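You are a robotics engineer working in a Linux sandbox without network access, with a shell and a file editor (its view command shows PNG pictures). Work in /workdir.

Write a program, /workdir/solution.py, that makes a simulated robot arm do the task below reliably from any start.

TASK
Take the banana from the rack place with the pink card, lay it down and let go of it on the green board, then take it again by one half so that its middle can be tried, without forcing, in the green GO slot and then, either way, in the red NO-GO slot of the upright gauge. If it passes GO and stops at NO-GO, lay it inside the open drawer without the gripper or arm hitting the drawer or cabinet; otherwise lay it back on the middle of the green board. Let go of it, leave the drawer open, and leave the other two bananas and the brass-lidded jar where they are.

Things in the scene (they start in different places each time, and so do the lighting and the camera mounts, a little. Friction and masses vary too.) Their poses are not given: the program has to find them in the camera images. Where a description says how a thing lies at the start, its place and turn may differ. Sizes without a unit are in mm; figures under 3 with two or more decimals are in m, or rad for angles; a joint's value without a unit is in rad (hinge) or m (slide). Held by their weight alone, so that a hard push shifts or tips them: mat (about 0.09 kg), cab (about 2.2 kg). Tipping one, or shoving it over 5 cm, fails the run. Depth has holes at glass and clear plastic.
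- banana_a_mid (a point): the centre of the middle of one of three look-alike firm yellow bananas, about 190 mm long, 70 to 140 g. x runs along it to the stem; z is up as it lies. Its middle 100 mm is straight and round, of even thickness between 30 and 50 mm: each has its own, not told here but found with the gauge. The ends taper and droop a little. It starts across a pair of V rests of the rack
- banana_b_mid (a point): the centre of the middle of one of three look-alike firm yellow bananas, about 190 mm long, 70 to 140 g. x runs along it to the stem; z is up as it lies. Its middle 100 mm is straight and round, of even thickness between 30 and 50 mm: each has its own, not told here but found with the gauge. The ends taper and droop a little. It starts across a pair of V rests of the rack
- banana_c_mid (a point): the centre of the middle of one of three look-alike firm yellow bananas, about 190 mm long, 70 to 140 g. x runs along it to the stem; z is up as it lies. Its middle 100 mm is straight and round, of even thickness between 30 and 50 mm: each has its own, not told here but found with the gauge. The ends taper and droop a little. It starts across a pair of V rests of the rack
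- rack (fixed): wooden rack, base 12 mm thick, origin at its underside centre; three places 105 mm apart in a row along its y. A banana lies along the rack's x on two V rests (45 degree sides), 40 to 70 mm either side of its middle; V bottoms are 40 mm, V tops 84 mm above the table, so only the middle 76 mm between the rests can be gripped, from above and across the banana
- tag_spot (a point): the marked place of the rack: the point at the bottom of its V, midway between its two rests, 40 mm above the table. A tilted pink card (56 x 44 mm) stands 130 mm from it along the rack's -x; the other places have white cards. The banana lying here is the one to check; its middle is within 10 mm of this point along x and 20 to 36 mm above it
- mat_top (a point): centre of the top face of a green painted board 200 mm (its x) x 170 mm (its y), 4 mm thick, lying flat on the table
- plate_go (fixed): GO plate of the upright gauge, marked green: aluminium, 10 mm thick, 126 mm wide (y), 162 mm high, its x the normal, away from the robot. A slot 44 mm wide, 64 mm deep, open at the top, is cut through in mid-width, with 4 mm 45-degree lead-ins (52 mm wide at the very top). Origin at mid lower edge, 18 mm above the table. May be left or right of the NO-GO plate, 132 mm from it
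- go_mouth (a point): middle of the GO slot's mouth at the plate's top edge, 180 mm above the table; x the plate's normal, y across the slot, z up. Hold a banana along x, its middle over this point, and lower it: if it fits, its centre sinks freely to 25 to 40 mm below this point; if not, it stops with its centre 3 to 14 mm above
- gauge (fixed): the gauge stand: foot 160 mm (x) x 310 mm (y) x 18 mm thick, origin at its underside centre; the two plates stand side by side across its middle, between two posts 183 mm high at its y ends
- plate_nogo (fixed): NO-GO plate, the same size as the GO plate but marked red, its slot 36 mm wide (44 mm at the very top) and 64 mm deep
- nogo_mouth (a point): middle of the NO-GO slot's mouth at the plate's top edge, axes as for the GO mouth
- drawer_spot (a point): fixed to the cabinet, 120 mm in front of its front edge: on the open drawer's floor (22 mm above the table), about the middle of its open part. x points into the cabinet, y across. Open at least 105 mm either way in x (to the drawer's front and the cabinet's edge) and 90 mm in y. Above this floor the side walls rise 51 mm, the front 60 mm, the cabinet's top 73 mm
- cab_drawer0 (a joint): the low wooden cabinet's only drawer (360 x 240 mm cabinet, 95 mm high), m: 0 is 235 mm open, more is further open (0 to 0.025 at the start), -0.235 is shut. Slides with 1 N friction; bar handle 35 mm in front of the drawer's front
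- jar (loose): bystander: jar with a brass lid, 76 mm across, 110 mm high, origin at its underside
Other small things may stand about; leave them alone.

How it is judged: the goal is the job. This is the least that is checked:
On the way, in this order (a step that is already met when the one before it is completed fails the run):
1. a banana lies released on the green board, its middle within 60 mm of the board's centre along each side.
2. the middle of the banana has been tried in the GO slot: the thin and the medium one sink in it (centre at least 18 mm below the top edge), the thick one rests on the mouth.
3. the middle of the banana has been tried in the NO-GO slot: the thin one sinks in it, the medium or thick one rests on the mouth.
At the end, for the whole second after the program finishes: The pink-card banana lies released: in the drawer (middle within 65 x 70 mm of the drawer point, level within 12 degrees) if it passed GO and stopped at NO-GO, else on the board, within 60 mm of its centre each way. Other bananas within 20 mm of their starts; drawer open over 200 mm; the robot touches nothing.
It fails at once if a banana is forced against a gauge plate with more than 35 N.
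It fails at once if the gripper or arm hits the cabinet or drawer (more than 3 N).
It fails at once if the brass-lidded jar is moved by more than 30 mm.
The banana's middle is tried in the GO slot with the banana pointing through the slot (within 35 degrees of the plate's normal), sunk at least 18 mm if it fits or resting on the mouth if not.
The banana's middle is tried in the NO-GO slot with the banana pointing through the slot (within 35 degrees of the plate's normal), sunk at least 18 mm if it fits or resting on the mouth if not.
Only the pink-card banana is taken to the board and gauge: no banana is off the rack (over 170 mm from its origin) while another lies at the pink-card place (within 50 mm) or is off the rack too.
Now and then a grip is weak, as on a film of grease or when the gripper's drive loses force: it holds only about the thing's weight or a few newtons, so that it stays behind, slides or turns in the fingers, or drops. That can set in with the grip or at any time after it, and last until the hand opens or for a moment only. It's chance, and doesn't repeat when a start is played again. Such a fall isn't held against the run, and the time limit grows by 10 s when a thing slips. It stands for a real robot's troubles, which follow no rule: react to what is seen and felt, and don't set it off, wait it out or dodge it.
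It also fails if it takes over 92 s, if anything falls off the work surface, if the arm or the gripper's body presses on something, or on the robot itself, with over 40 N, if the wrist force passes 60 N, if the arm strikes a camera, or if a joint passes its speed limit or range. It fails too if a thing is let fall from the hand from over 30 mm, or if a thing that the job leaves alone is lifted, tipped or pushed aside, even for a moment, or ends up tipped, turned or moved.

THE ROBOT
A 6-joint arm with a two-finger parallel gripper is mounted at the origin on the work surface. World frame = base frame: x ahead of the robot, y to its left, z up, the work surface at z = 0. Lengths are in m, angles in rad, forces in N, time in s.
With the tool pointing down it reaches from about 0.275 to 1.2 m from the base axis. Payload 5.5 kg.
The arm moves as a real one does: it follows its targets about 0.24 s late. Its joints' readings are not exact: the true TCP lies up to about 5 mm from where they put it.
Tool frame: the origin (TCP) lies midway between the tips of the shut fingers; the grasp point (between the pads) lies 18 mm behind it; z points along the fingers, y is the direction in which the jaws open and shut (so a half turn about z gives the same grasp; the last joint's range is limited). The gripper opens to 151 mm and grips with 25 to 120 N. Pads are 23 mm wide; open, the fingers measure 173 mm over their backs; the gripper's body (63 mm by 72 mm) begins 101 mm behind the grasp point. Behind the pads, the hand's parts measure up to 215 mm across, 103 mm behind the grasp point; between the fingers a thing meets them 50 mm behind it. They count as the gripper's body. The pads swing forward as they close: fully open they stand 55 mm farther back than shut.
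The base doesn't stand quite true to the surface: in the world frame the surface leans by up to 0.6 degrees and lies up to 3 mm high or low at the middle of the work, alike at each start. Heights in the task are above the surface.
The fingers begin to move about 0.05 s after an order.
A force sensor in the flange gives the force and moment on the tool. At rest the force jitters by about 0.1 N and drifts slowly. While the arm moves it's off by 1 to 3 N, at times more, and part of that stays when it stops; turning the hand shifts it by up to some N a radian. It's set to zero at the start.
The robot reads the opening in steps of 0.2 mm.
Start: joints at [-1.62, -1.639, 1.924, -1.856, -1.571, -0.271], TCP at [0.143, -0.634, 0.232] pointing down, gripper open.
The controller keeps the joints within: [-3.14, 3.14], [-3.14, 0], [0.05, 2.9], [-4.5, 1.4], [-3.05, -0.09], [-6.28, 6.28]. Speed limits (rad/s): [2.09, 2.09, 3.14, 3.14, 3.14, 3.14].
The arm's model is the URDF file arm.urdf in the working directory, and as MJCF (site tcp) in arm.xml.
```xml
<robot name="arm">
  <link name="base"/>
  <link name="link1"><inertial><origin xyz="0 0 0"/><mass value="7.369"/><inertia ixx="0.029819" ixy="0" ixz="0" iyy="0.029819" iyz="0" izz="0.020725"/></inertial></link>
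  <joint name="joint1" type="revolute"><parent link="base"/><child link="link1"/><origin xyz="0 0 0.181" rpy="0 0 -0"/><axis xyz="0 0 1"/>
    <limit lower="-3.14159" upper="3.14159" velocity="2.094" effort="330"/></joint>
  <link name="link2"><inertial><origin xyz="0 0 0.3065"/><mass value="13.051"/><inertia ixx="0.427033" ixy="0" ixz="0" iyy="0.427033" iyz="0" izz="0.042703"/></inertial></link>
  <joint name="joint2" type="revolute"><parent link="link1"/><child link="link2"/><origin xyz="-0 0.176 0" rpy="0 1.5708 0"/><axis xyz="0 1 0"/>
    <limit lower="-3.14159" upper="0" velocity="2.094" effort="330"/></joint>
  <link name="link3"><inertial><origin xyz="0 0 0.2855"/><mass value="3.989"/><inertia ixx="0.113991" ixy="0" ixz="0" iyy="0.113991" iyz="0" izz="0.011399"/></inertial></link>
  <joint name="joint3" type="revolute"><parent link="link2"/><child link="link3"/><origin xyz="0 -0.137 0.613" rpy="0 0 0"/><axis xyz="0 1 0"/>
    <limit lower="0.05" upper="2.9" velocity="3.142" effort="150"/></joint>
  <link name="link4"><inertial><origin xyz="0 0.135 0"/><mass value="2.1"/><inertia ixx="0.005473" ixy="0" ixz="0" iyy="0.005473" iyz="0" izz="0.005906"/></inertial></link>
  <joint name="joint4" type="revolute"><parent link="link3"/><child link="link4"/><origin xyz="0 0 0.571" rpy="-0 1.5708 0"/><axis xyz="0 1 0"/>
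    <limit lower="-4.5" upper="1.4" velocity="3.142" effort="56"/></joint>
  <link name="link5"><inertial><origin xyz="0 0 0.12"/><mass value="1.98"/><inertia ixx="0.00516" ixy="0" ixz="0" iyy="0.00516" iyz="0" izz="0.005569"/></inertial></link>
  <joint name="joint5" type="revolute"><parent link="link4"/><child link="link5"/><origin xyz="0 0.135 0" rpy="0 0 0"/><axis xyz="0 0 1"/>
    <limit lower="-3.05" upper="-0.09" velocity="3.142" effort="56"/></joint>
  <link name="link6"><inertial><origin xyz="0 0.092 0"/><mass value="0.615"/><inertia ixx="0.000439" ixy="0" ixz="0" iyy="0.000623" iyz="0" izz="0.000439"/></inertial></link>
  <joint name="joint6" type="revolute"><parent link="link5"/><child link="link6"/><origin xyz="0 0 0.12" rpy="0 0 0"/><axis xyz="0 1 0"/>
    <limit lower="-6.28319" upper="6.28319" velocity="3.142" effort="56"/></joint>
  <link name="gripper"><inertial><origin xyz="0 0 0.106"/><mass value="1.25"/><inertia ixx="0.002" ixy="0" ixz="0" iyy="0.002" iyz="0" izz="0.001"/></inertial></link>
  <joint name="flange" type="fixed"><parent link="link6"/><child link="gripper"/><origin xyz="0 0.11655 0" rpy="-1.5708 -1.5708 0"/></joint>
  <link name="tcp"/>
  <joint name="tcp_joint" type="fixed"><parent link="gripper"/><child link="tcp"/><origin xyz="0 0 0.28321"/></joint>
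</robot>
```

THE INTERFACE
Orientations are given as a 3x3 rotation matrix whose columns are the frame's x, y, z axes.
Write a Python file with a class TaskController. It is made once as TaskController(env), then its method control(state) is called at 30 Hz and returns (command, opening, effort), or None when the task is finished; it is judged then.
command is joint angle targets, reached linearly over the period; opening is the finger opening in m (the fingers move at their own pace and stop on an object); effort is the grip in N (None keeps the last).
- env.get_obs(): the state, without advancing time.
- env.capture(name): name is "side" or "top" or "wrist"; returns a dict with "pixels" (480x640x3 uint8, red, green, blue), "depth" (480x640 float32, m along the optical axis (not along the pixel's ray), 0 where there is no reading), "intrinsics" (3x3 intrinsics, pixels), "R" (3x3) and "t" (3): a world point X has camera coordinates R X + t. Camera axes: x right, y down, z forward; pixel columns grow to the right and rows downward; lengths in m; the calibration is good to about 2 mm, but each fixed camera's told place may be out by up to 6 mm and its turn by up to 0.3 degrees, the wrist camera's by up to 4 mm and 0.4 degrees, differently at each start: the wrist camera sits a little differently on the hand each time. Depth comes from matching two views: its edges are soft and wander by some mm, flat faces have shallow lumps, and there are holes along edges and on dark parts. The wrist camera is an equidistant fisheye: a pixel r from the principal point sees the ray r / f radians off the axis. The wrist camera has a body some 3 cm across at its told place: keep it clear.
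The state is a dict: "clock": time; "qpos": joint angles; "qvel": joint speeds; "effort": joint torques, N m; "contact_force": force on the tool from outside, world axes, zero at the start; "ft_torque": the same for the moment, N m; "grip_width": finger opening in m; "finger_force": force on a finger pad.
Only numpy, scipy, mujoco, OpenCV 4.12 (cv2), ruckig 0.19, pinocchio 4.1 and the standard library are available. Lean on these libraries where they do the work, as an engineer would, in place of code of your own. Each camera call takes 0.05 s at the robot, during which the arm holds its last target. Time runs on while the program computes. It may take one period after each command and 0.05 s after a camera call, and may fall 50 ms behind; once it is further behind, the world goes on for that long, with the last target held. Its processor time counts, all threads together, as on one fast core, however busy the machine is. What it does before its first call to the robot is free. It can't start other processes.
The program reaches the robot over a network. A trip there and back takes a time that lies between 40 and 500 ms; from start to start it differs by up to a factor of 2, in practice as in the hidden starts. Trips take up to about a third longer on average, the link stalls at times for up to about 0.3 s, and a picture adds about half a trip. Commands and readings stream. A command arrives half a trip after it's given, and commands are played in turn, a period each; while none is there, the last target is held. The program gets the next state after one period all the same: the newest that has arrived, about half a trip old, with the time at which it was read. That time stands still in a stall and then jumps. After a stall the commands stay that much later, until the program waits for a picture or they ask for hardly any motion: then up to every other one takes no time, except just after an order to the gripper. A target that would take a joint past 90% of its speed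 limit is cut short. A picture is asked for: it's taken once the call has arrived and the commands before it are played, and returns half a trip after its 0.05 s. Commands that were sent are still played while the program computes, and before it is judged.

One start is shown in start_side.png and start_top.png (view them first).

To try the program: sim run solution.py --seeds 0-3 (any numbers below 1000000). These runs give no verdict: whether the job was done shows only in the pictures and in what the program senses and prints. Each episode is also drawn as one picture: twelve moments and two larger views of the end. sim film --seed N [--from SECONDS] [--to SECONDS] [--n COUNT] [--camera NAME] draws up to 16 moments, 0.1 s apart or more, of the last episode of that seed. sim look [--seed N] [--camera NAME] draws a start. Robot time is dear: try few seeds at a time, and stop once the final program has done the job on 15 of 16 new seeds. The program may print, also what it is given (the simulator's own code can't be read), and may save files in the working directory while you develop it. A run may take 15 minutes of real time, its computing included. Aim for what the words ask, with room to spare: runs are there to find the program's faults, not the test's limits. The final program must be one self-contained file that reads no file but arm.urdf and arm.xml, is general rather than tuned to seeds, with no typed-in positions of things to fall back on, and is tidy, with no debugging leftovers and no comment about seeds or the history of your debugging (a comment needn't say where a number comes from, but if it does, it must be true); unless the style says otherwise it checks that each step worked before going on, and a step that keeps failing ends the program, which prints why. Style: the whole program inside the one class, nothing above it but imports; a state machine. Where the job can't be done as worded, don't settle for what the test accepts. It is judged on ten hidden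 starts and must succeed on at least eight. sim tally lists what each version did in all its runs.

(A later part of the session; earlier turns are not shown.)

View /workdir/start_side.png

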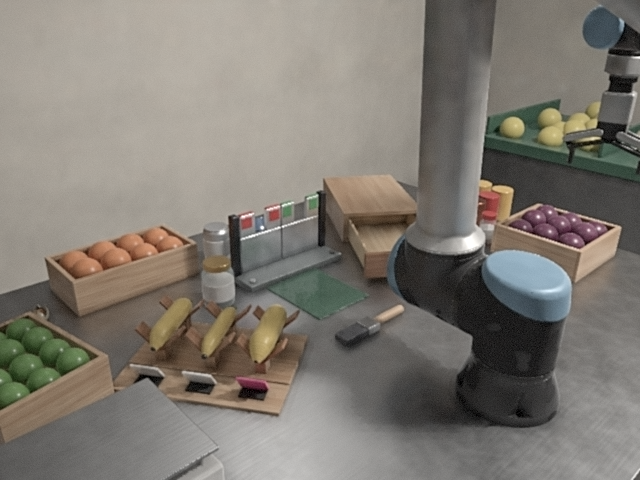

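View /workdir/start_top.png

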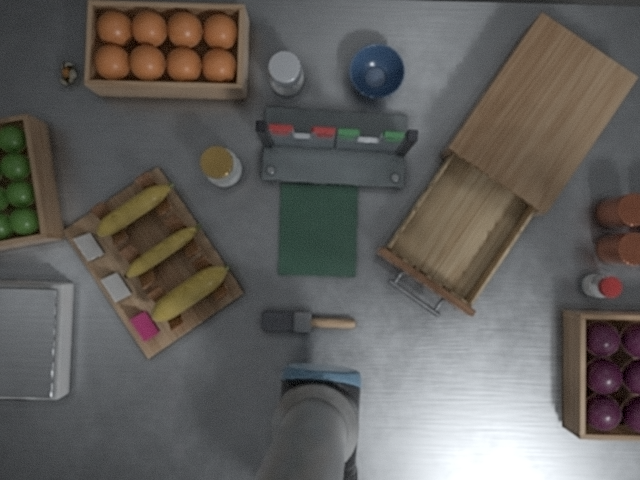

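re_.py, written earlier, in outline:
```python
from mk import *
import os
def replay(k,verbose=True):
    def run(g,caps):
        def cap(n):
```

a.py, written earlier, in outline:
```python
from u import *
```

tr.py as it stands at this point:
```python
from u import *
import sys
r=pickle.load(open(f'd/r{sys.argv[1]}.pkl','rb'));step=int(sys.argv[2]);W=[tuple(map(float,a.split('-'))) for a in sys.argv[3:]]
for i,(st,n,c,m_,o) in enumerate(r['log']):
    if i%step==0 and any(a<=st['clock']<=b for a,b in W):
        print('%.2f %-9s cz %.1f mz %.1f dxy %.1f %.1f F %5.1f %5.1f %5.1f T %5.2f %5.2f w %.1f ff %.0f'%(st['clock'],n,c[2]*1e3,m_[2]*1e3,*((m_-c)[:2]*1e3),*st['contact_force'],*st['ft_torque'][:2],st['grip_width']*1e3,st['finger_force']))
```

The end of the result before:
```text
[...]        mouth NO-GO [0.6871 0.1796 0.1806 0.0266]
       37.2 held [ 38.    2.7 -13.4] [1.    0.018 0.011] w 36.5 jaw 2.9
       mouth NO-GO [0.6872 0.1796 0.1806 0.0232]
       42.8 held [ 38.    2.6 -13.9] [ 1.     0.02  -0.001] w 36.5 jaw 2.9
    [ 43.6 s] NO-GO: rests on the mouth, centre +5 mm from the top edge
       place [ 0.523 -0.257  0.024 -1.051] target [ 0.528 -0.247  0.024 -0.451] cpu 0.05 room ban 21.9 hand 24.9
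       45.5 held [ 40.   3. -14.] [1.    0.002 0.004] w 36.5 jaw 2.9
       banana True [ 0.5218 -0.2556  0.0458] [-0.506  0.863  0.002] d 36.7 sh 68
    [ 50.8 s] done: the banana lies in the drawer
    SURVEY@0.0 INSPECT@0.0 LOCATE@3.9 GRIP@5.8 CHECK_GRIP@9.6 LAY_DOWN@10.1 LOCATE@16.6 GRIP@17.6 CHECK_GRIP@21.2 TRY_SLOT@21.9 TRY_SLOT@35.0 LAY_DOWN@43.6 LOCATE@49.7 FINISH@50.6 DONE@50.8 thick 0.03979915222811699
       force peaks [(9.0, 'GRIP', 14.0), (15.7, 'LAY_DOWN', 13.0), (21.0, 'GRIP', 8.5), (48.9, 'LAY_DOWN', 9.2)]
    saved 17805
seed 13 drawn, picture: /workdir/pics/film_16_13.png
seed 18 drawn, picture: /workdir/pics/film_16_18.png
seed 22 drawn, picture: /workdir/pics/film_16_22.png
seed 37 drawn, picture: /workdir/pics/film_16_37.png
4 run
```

```bash
cd /workdir; cat > pl.py <<'E'
from re_ import *
from a import scat
import io,contextlib,time
from types import SimpleNamespace as NS
ims=[]
for k in sys.argv[1:]:
    with contextlib.redirect_stdout(io.StringIO()): c,r,shot=replay(k)
    c.held=NS(centre=np.array([0.,0,-.012]),axis=np.array([1.,0,0]));c.laid_on_board=False;c.passes={};c.thickness=.048
    t=time.time();p=c.plan_place(c.board);print(k,time.time()-t,p,c.board,np.round(c.local(p,c.board),3))
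    P=c.obstacles;P=P[np.argsort(P[:,2])];a,l=c.local(P,c.board)
    C=cv2.applyColorMap(np.clip(P[:,2]*2000,0,255).astype('uint8')[:,None],cv2.COLORMAP_TURBO)[:,0]
    im=cv2.dilate(scat(-l,a,C,(-.2,.2),(-.2,.2),1500),np.ones((2,2),'uint8'))
    def box(pose,x0,x1,w,col):
        Q=np.array([c.offset(pose,x,y) for x,y in((x0,-w),(x1,-w),(x1,w),(x0,w))]);a,l=c.local(Q,c.board)
        cv2.polylines(im,[np.c_[(.2-l)*1500,(.2-a)*1500].astype('int32')],True,col,2)
    box(c.board,-.1,.1,.085,(0,255,0));box(p,-.095,.095,.024,(0,255,255));box(p,-.048,.012,.047,(255,255,255))
    ims.append(np.vstack([im,r['caps'][2][3]['pixels'][:,:600,::-1],r['caps'][1][3]['pixels'][:,:600,::-1]]))
cv2.imwrite('m.png',np.hstack(ims))
E
python pl.py 26151 33639; python tr.py 26151 1 9.6-10.3;  python tr.py 11825 2 21.6-24.2 38.9-40.4 44.5-46
```

View /workdir/m.png

```text
26151 0.06907343864440918 [ 0.4489 -0.0718  0.005  -0.2057] [ 0.4489 -0.0718  0.005  -0.2057] [0. 0.]
33639 0.06295585632324219 [ 0.4149 -0.0552  0.0027 -0.1505] [ 0.4081 -0.0904  0.0027  0.1495] [0.012 0.034]
9.62 GRIP      cz 57.5 mz 57.3 dxy -0.9 -0.5 F -16.0  -8.9  19.5 T -3.41  6.32 w 38.8 ff 23
9.65 GRIP      cz 57.5 mz 57.3 dxy -0.8 -0.4 F -15.8  -9.0  19.0 T -3.37  6.12 w 38.8 ff 23
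9.68 GRIP      cz 57.5 mz 57.3 dxy -0.8 -0.4 F -15.6  -8.9  18.8 T -3.36  6.08 w 38.8 ff 23
9.71 GRIP      cz 57.6 mz 57.3 dxy -0.8 -0.4 F -15.6  -8.9  18.9 T -3.36  6.07 w 38.8 ff 23
9.74 GRIP      cz 58.1 mz 57.3 dxy -0.8 -0.4 F -15.4  -8.9  19.0 T -3.36  6.07 w 38.8 ff 23
9.79 GRIP      cz 59.5 mz 57.3 dxy -0.8 -0.4 F -15.5  -9.1  18.6 T -3.37  6.08 w 38.8 ff 23
9.81 GRIP      cz 62.0 mz 57.3 dxy -0.8 -0.4 F -15.6  -8.7  19.2 T -3.36  6.08 w 38.8 ff 23
9.85 GRIP      cz 65.1 mz 57.3 dxy -0.8 -0.4 F -15.7  -8.7  19.0 T -3.37  6.08 w 38.8 ff 23
9.88 GRIP      cz 68.4 mz 57.3 dxy -0.8 -0.4 F -15.5  -8.7  19.0 T -3.37  6.09 w 38.8 ff 23
9.93 GRIP      cz 71.7 mz 57.3 dxy -0.8 -0.4 F -15.2  -8.9  18.1 T -3.34  6.02 w 38.8 ff 23
9.96 GRIP      cz 75.0 mz 57.4 dxy -0.8 -0.4 F -14.2  -8.5  16.7 T -3.19  5.66 w 38.8 ff 23
9.99 GRIP      cz 78.4 mz 57.6 dxy -0.8 -0.5 F -22.0 -12.2  23.7 T -4.80  9.39 w 37.0 ff 60
10.02 GRIP      cz 81.4 mz 57.8 dxy -1.0 -0.5 F -13.3  -8.2  11.2 T -3.11  5.53 w 36.7 ff 60
10.05 GRIP      cz 83.7 mz 58.2 dxy -1.0 -0.5 F  -3.4  -3.0  -0.3 T -0.90  1.30 w 36.7 ff 61
10.07 GRIP      cz 85.0 mz 58.6 dxy -0.9 -0.4 F   0.6  -0.6  -1.4 T -0.03  0.04 w 36.7 ff 61
10.10 GRIP      cz 85.5 mz 59.9 dxy -0.5 -0.2 F   1.5  -0.4  -1.0 T -0.01 -0.02 w 36.7 ff 61
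10.12 GRIP      cz 85.5 mz 61.1 dxy -0.4 -0.1 F   1.0  -0.2  -1.6 T -0.03  0.01 w 36.7 ff 61
10.18 CHECK_GRIP cz 85.5 mz 64.4 dxy -0.2 -0.1 F   0.1   0.4  -0.7 T -0.03  0.04 w 36.7 ff 61
10.22 CHECK_GRIP cz 85.5 mz 66.7 dxy -0.2 -0.1 F   0.1   0.3  -1.1 T -0.04  0.05 w 36.7 ff 61
10.24 CHECK_GRIP cz 85.5 mz 68.5 dxy -0.1 -0.0 F   0.3   0.4  -2.3 T -0.04  0.06 w 36.7 ff 61
10.29 CHECK_GRIP cz 85.5 mz 72.2 dxy -0.0 -0.0 F   0.1  -0.8  -0.6 T -0.05  0.04 w 36.7 ff 61
21.62 GRIP      cz 14.2 mz 14.4 dxy -0.0 0.0 F   0.6  -3.8   0.5 T -0.01  0.05 w 71.9 ff 0
21.70 GRIP      cz 14.2 mz 14.3 dxy -0.0 0.0 F   0.8  -3.3   0.1 T -0.01  0.03 w 61.6 ff 0
21.76 GRIP      cz 14.2 mz 14.3 dxy -0.0 0.0 F   0.8  -3.5   0.6 T -0.00  0.04 w 52.2 ff 0
21.82 GRIP      cz 14.2 mz 14.5 dxy 0.3 -0.1 F  -0.4  -2.6   5.5 T  0.17  0.45 w 46.8 ff 25
21.90 GRIP      cz 14.2 mz 14.5 dxy 0.3 -0.1 F  -0.1  -3.1   5.8 T  0.12  0.41 w 46.8 ff 25
21.97 GRIP      cz 14.8 mz 14.5 dxy 0.3 -0.1 F  -0.4  -2.7   5.5 T  0.14  0.46 w 46.8 ff 25
22.03 GRIP      cz 18.6 mz 14.4 dxy 0.3 -0.1 F   0.6  -3.6   3.1 T -0.02 -0.07 w 46.8 ff 25
22.10 GRIP      cz 25.1 mz 14.3 dxy 0.1 -0.0 F   1.2  -3.8   0.8 T -0.05 -0.01 w 47.7 ff 4
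22.16 GRIP      cz 31.7 mz 14.3 dxy 0.0 -0.0 F   0.8  -3.7   0.1 T -0.06 -0.03 w 47.7 ff 3
22.23 GRIP      cz 38.1 mz 14.8 dxy -0.1 0.0 F   0.8  -4.0   0.3 T -0.04  0.03 w 47.7 ff 3
22.30 GRIP      cz 41.7 mz 16.8 dxy -0.2 0.0 F   0.7  -3.7  -1.3 T -0.05  0.04 w 47.7 ff 3
22.37 GRIP      cz 42.2 mz 20.1 dxy -0.2 0.0 F   0.2  -2.7  -1.2 T -0.02  0.02 w 47.7 ff 2
22.43 CHECK_GRIP cz 42.2 mz 24.6 dxy -0.1 0.0 F   0.7  -2.4  -0.1 T  0.00  0.03 w 47.7 ff 2
22.50 CHECK_GRIP cz 42.2 mz 29.5 dxy 0.1 -0.0 F   0.5  -3.3   0.3 T -0.03  0.00 w 46.6 ff 1
22.57 CHECK_GRIP cz 42.2 mz 33.8 dxy 0.3 -0.1 F   0.8  -3.3   1.8 T -0.00  0.02 w 43.7 ff 2
22.62 CHECK_GRIP cz 42.2 mz 36.6 dxy 0.4 -0.1 F   0.8  -3.4   2.0 T -0.00  0.00 w 41.2 ff 3
22.70 CHECK_GRIP cz 42.2 mz 39.1 dxy 0.4 -0.1 F   0.5  -3.5   2.5 T -0.01 -0.00 w 38.5 ff 3
22.77 CHECK_GRIP cz 42.2 mz 40.4 dxy 0.4 -0.1 F   0.6  -3.2   2.8 T -0.01 -0.00 w 36.7 ff 3
22.83 CHECK_GRIP cz 42.2 mz 41.2 dxy 0.4 -0.1 F   0.6  -3.2   2.9 T -0.01  0.01 w 35.6 ff 3
22.90 CHECK_GRIP cz 42.2 mz 41.7 dxy 0.4 -0.1 F   0.6  -3.5   3.4 T -0.03  0.00 w 34.7 ff 3
22.96 CHECK_GRIP cz 42.2 mz 42.0 dxy 0.4 -0.1 F   0.4  -3.9   3.5 T -0.03 -0.00 w 34.5 ff 3
23.02 CHECK_GRIP cz 42.2 mz 42.2 dxy 0.4 -0.1 F   0.8  -3.3   3.5 T -0.05  0.00 w 34.0 ff 3
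23.09 CHECK_GRIP cz 42.2 mz 42.3 dxy 0.4 -0.1 F   0.9  -3.3   3.1 T -0.07  0.00 w 33.8 ff 3
23.17 CHECK_GRIP cz 42.2 mz 42.4 dxy 0.3 -0.1 F   0.6  -3.6   2.7 T -0.06  0.00 w 33.8 ff 3
23.22 CHECK_GRIP cz 42.2 mz 42.4 dxy 0.3 -0.1 F   0.9  -4.0   3.1 T -0.06  0.00 w 33.8 ff 3
23.30 CHECK_GRIP cz 42.2 mz 42.5 dxy 0.3 -0.1 F   0.9  -3.9   2.6 T -0.06 -0.00 w 33.6 ff 3
23.36 CHECK_GRIP cz 42.2 mz 42.5 dxy 0.3 -0.1 F   0.5  -3.4   2.6 T -0.07  0.00 w 33.6 ff 3
23.43 CHECK_GRIP cz 42.2 mz 42.5 dxy 0.3 -0.1 F   1.0  -3.8   3.2 T -0.06  0.01 w 33.6 ff 3
23.49 CHECK_GRIP cz 42.2 mz 42.5 dxy 0.3 -0.1 F   1.0  -3.6   3.2 T -0.06  0.00 w 33.6 ff 3
23.57 CHECK_GRIP cz 42.2 mz 42.5 dxy 0.3 -0.1 F   0.7  -3.3   3.2 T -0.07  0.00 w 33.6 ff 3
23.62 CHECK_GRIP cz 42.2 mz 42.5 dxy 0.3 -0.1 F   0.3  -3.6   3.0 T -0.07  0.01 w 33.6 ff 3
23.70 CHECK_GRIP cz 42.2 mz 42.5 dxy 0.3 -0.1 F   0.6  -3.7   3.0 T -0.06  0.00 w 33.6 ff 3
23.77 CHECK_GRIP cz 42.2 mz 42.5 dxy 0.3 -0.1 F   0.5  -4.1   3.3 T -0.06 -0.00 w 33.6 ff 3
23.83 CHECK_GRIP cz 42.2 mz 42.5 dxy 0.3 -0.1 F   0.6  -3.5   3.1 T -0.07  0.00 w 33.6 ff 3
23.90 CHECK_GRIP cz 42.2 mz 42.5 dxy 0.3 -0.1 F   0.4  -3.5   2.7 T -0.07  0.01 w 33.6 ff 3
23.97 CHECK_GRIP cz 42.2 mz 42.5 dxy 0.3 -0.1 F   0.9  -3.6   3.1 T -0.06  0.01 w 33.6 ff 3
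38.92 TRY_SLOT  cz 173.4 mz 175.2 dxy -0.1 0.0 F   1.2  -4.1  -0.8 T -0.02  0.08 w 45.0 ff 62
38.98 TRY_SLOT  cz 173.1 mz 174.9 dxy -0.1 0.0 F   1.1  -3.9  -1.1 T -0.01  0.08 w 45.0 ff 62
39.05 TRY_SLOT  cz 172.8 mz 174.5 dxy -0.1 0.0 F   1.2  -3.7  -0.9 T -0.02  0.08 w 45.0 ff 62
39.12 TRY_SLOT  cz 172.4 mz 174.2 dxy -0.1 0.0 F   1.2  -4.0  -1.1 T -0.01  0.08 w 45.0 ff 62
39.18 TRY_SLOT  cz 172.1 mz 173.9 dxy -0.1 0.0 F   1.0  -4.2  -0.9 T -0.02  0.08 w 45.0 ff 62
39.26 TRY_SLOT  cz 171.8 mz 173.5 dxy -0.1 0.0 F   1.0  -3.8  -1.0 T -0.02  0.09 w 45.0 ff 62
39.33 TRY_SLOT  cz 171.4 mz 173.2 dxy -0.1 0.0 F   0.6  -4.0  -0.6 T -0.01  0.09 w 45.0 ff 62
39.39 TRY_SLOT  cz 171.1 mz 172.8 dxy -0.1 0.0 F   1.1  -3.6  -0.8 T -0.02  0.09 w 45.0 ff 62
39.46 TRY_SLOT  cz 170.8 mz 172.5 dxy -0.1 0.0 F   0.7  -3.4  -1.0 T -0.02  0.08 w 45.0 ff 62
39.52 TRY_SLOT  cz 170.4 mz 172.2 dxy -0.1 0.0 F   0.8  -3.8  -0.5 T -0.01  0.09 w 45.0 ff 62
39.59 TRY_SLOT  cz 170.1 mz 171.8 dxy -0.1 0.0 F   0.8  -4.0  -0.3 T -0.14  0.10 w 45.0 ff 62
39.66 TRY_SLOT  cz 169.8 mz 171.5 dxy -0.1 -0.0 F   0.6  -4.0   0.2 T -0.32  0.11 w 45.0 ff 62
39.72 TRY_SLOT  cz 169.6 mz 171.3 dxy -0.0 -0.1 F   0.5  -4.9   0.5 T -0.47  0.12 w 45.0 ff 62
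39.79 TRY_SLOT  cz 170.4 mz 171.0 dxy 0.0 -0.1 F   0.7  -5.4   0.9 T -0.67  0.14 w 45.0 ff 62
39.86 TRY_SLOT  cz 170.4 mz 170.7 dxy 0.0 -0.1 F   0.5  -5.6   2.4 T -0.66  0.31 w 45.0 ff 62
39.92 TRY_SLOT  cz 170.0 mz 170.5 dxy 0.1 -0.1 F  -0.6  -5.5   3.7 T -0.62  0.50 w 45.0 ff 62
39.98 TRY_SLOT  cz 169.9 mz 170.4 dxy 0.1 -0.1 F  -0.3  -5.8   3.8 T -0.60  0.55 w 45.0 ff 62
40.05 TRY_SLOT  cz 169.9 mz 170.4 dxy 0.1 -0.1 F   0.0  -5.6   3.4 T -0.61  0.48 w 45.0 ff 62
40.12 TRY_SLOT  cz 169.9 mz 170.4 dxy 0.1 -0.1 F  -0.2  -5.1   3.3 T -0.59  0.51 w 45.0 ff 62
40.19 TRY_SLOT  cz 169.9 mz 170.4 dxy 0.1 -0.1 F  -0.8  -5.1   4.1 T -0.55  0.62 w 45.0 ff 62
40.26 TRY_SLOT  cz 169.8 mz 170.3 dxy 0.1 -0.1 F  -0.8  -5.1   3.9 T -0.54  0.65 w 45.0 ff 62
40.33 TRY_SLOT  cz 169.8 mz 170.3 dxy 0.1 -0.1 F  -0.8  -5.2   4.5 T -0.54  0.67 w 45.0 ff 62
40.39 TRY_SLOT  cz 169.8 mz 170.3 dxy 0.1 -0.0 F  -1.0  -4.6   4.0 T -0.49  0.69 w 45.0 ff 62
44.53 TRY_SLOT  cz 180.3 mz 181.7 dxy -0.1 0.0 F   0.8  -3.9  -0.7 T -0.00  0.09 w 45.0 ff 62
44.60 TRY_SLOT  cz 179.9 mz 181.4 dxy -0.1 0.0 F   0.6  -3.5  -0.9 T -0.00  0.08 w 45.0 ff 62
44.67 TRY_SLOT  cz 179.6 mz 181.2 dxy -0.1 0.0 F   0.7  -3.3  -1.2 T -0.01  0.08 w 45.0 ff 62
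44.73 TRY_SLOT  cz 179.3 mz 180.9 dxy -0.1 0.0 F   0.7  -3.7  -1.1 T -0.01  0.08 w 45.0 ff 62
44.79 TRY_SLOT  cz 178.9 mz 180.6 dxy -0.1 0.0 F   0.5  -3.4  -0.8 T -0.00  0.08 w 45.0 ff 62
44.87 TRY_SLOT  cz 178.6 mz 180.3 dxy -0.1 0.0 F   0.4  -3.0  -0.7 T -0.01  0.08 w 45.0 ff 62
44.93 TRY_SLOT  cz 178.3 mz 179.9 dxy -0.1 0.0 F   0.7  -3.1  -0.6 T -0.01  0.09 w 45.0 ff 62
44.99 TRY_SLOT  cz 177.9 mz 179.6 dxy -0.1 0.0 F   0.8  -2.9  -0.7 T -0.01  0.08 w 45.0 ff 62
45.06 TRY_SLOT  cz 177.6 mz 179.3 dxy -0.1 0.0 F   0.8  -3.7  -0.7 T  0.00  0.09 w 45.0 ff 62
45.13 TRY_SLOT  cz 177.3 mz 178.9 dxy -0.1 0.0 F   0.6  -3.2  -0.8 T -0.00  0.10 w 45.0 ff 62
45.19 TRY_SLOT  cz 176.9 mz 178.6 dxy -0.1 0.0 F   1.0  -3.0  -0.5 T -0.01  0.09 w 45.0 ff 62
45.26 TRY_SLOT  cz 176.6 mz 178.3 dxy -0.1 0.0 F   1.2  -3.3  -0.8 T  0.01  0.09 w 45.0 ff 62
45.33 TRY_SLOT  cz 176.3 mz 177.9 dxy -0.1 0.0 F   0.4  -3.3   0.3 T -0.14  0.13 w 45.0 ff 62
45.40 TRY_SLOT  cz 176.1 mz 177.7 dxy -0.0 -0.0 F   0.4  -4.3   0.5 T -0.34  0.20 w 45.0 ff 62
45.45 TRY_SLOT  cz 176.9 mz 177.5 dxy -0.0 -0.1 F  -0.3  -4.6   1.6 T -0.48  0.25 w 45.0 ff 62
45.53 TRY_SLOT  cz 176.9 mz 177.2 dxy 0.1 -0.2 F  -0.7  -4.6   3.1 T -0.50  0.61 w 45.0 ff 62
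45.60 TRY_SLOT  cz 176.6 mz 177.0 dxy 0.1 -0.1 F  -2.3  -4.5   4.8 T -0.36  1.01 w 45.0 ff 62
45.67 TRY_SLOT  cz 176.5 mz 177.0 dxy 0.1 -0.1 F  -2.3  -4.3   5.3 T -0.34  1.06 w 45.0 ff 63
45.72 TRY_SLOT  cz 176.5 mz 177.0 dxy 0.1 -0.1 F  -2.1  -4.5   5.0 T -0.36  0.95 w 45.0 ff 63
45.80 TRY_SLOT  cz 176.5 mz 177.0 dxy 0.1 -0.1 F  -1.9  -4.1   4.5 T -0.34  0.96 w 45.0 ff 63
45.87 TRY_SLOT  cz 176.5 mz 177.0 dxy 0.1 -0.1 F  -2.3  -4.1   5.4 T -0.29  1.09 w 45.0 ff 63
45.92 TRY_SLOT  cz 176.5 mz 177.0 dxy 0.1 -0.1 F  -2.8  -4.2   5.4 T -0.25  1.19 w 45.0 ff 63
45.99 TRY_SLOT  cz 176.4 mz 176.9 dxy 0.1 -0.1 F  -2.8  -3.8   5.6 T -0.24  1.24 w 45.0 ff 63
```

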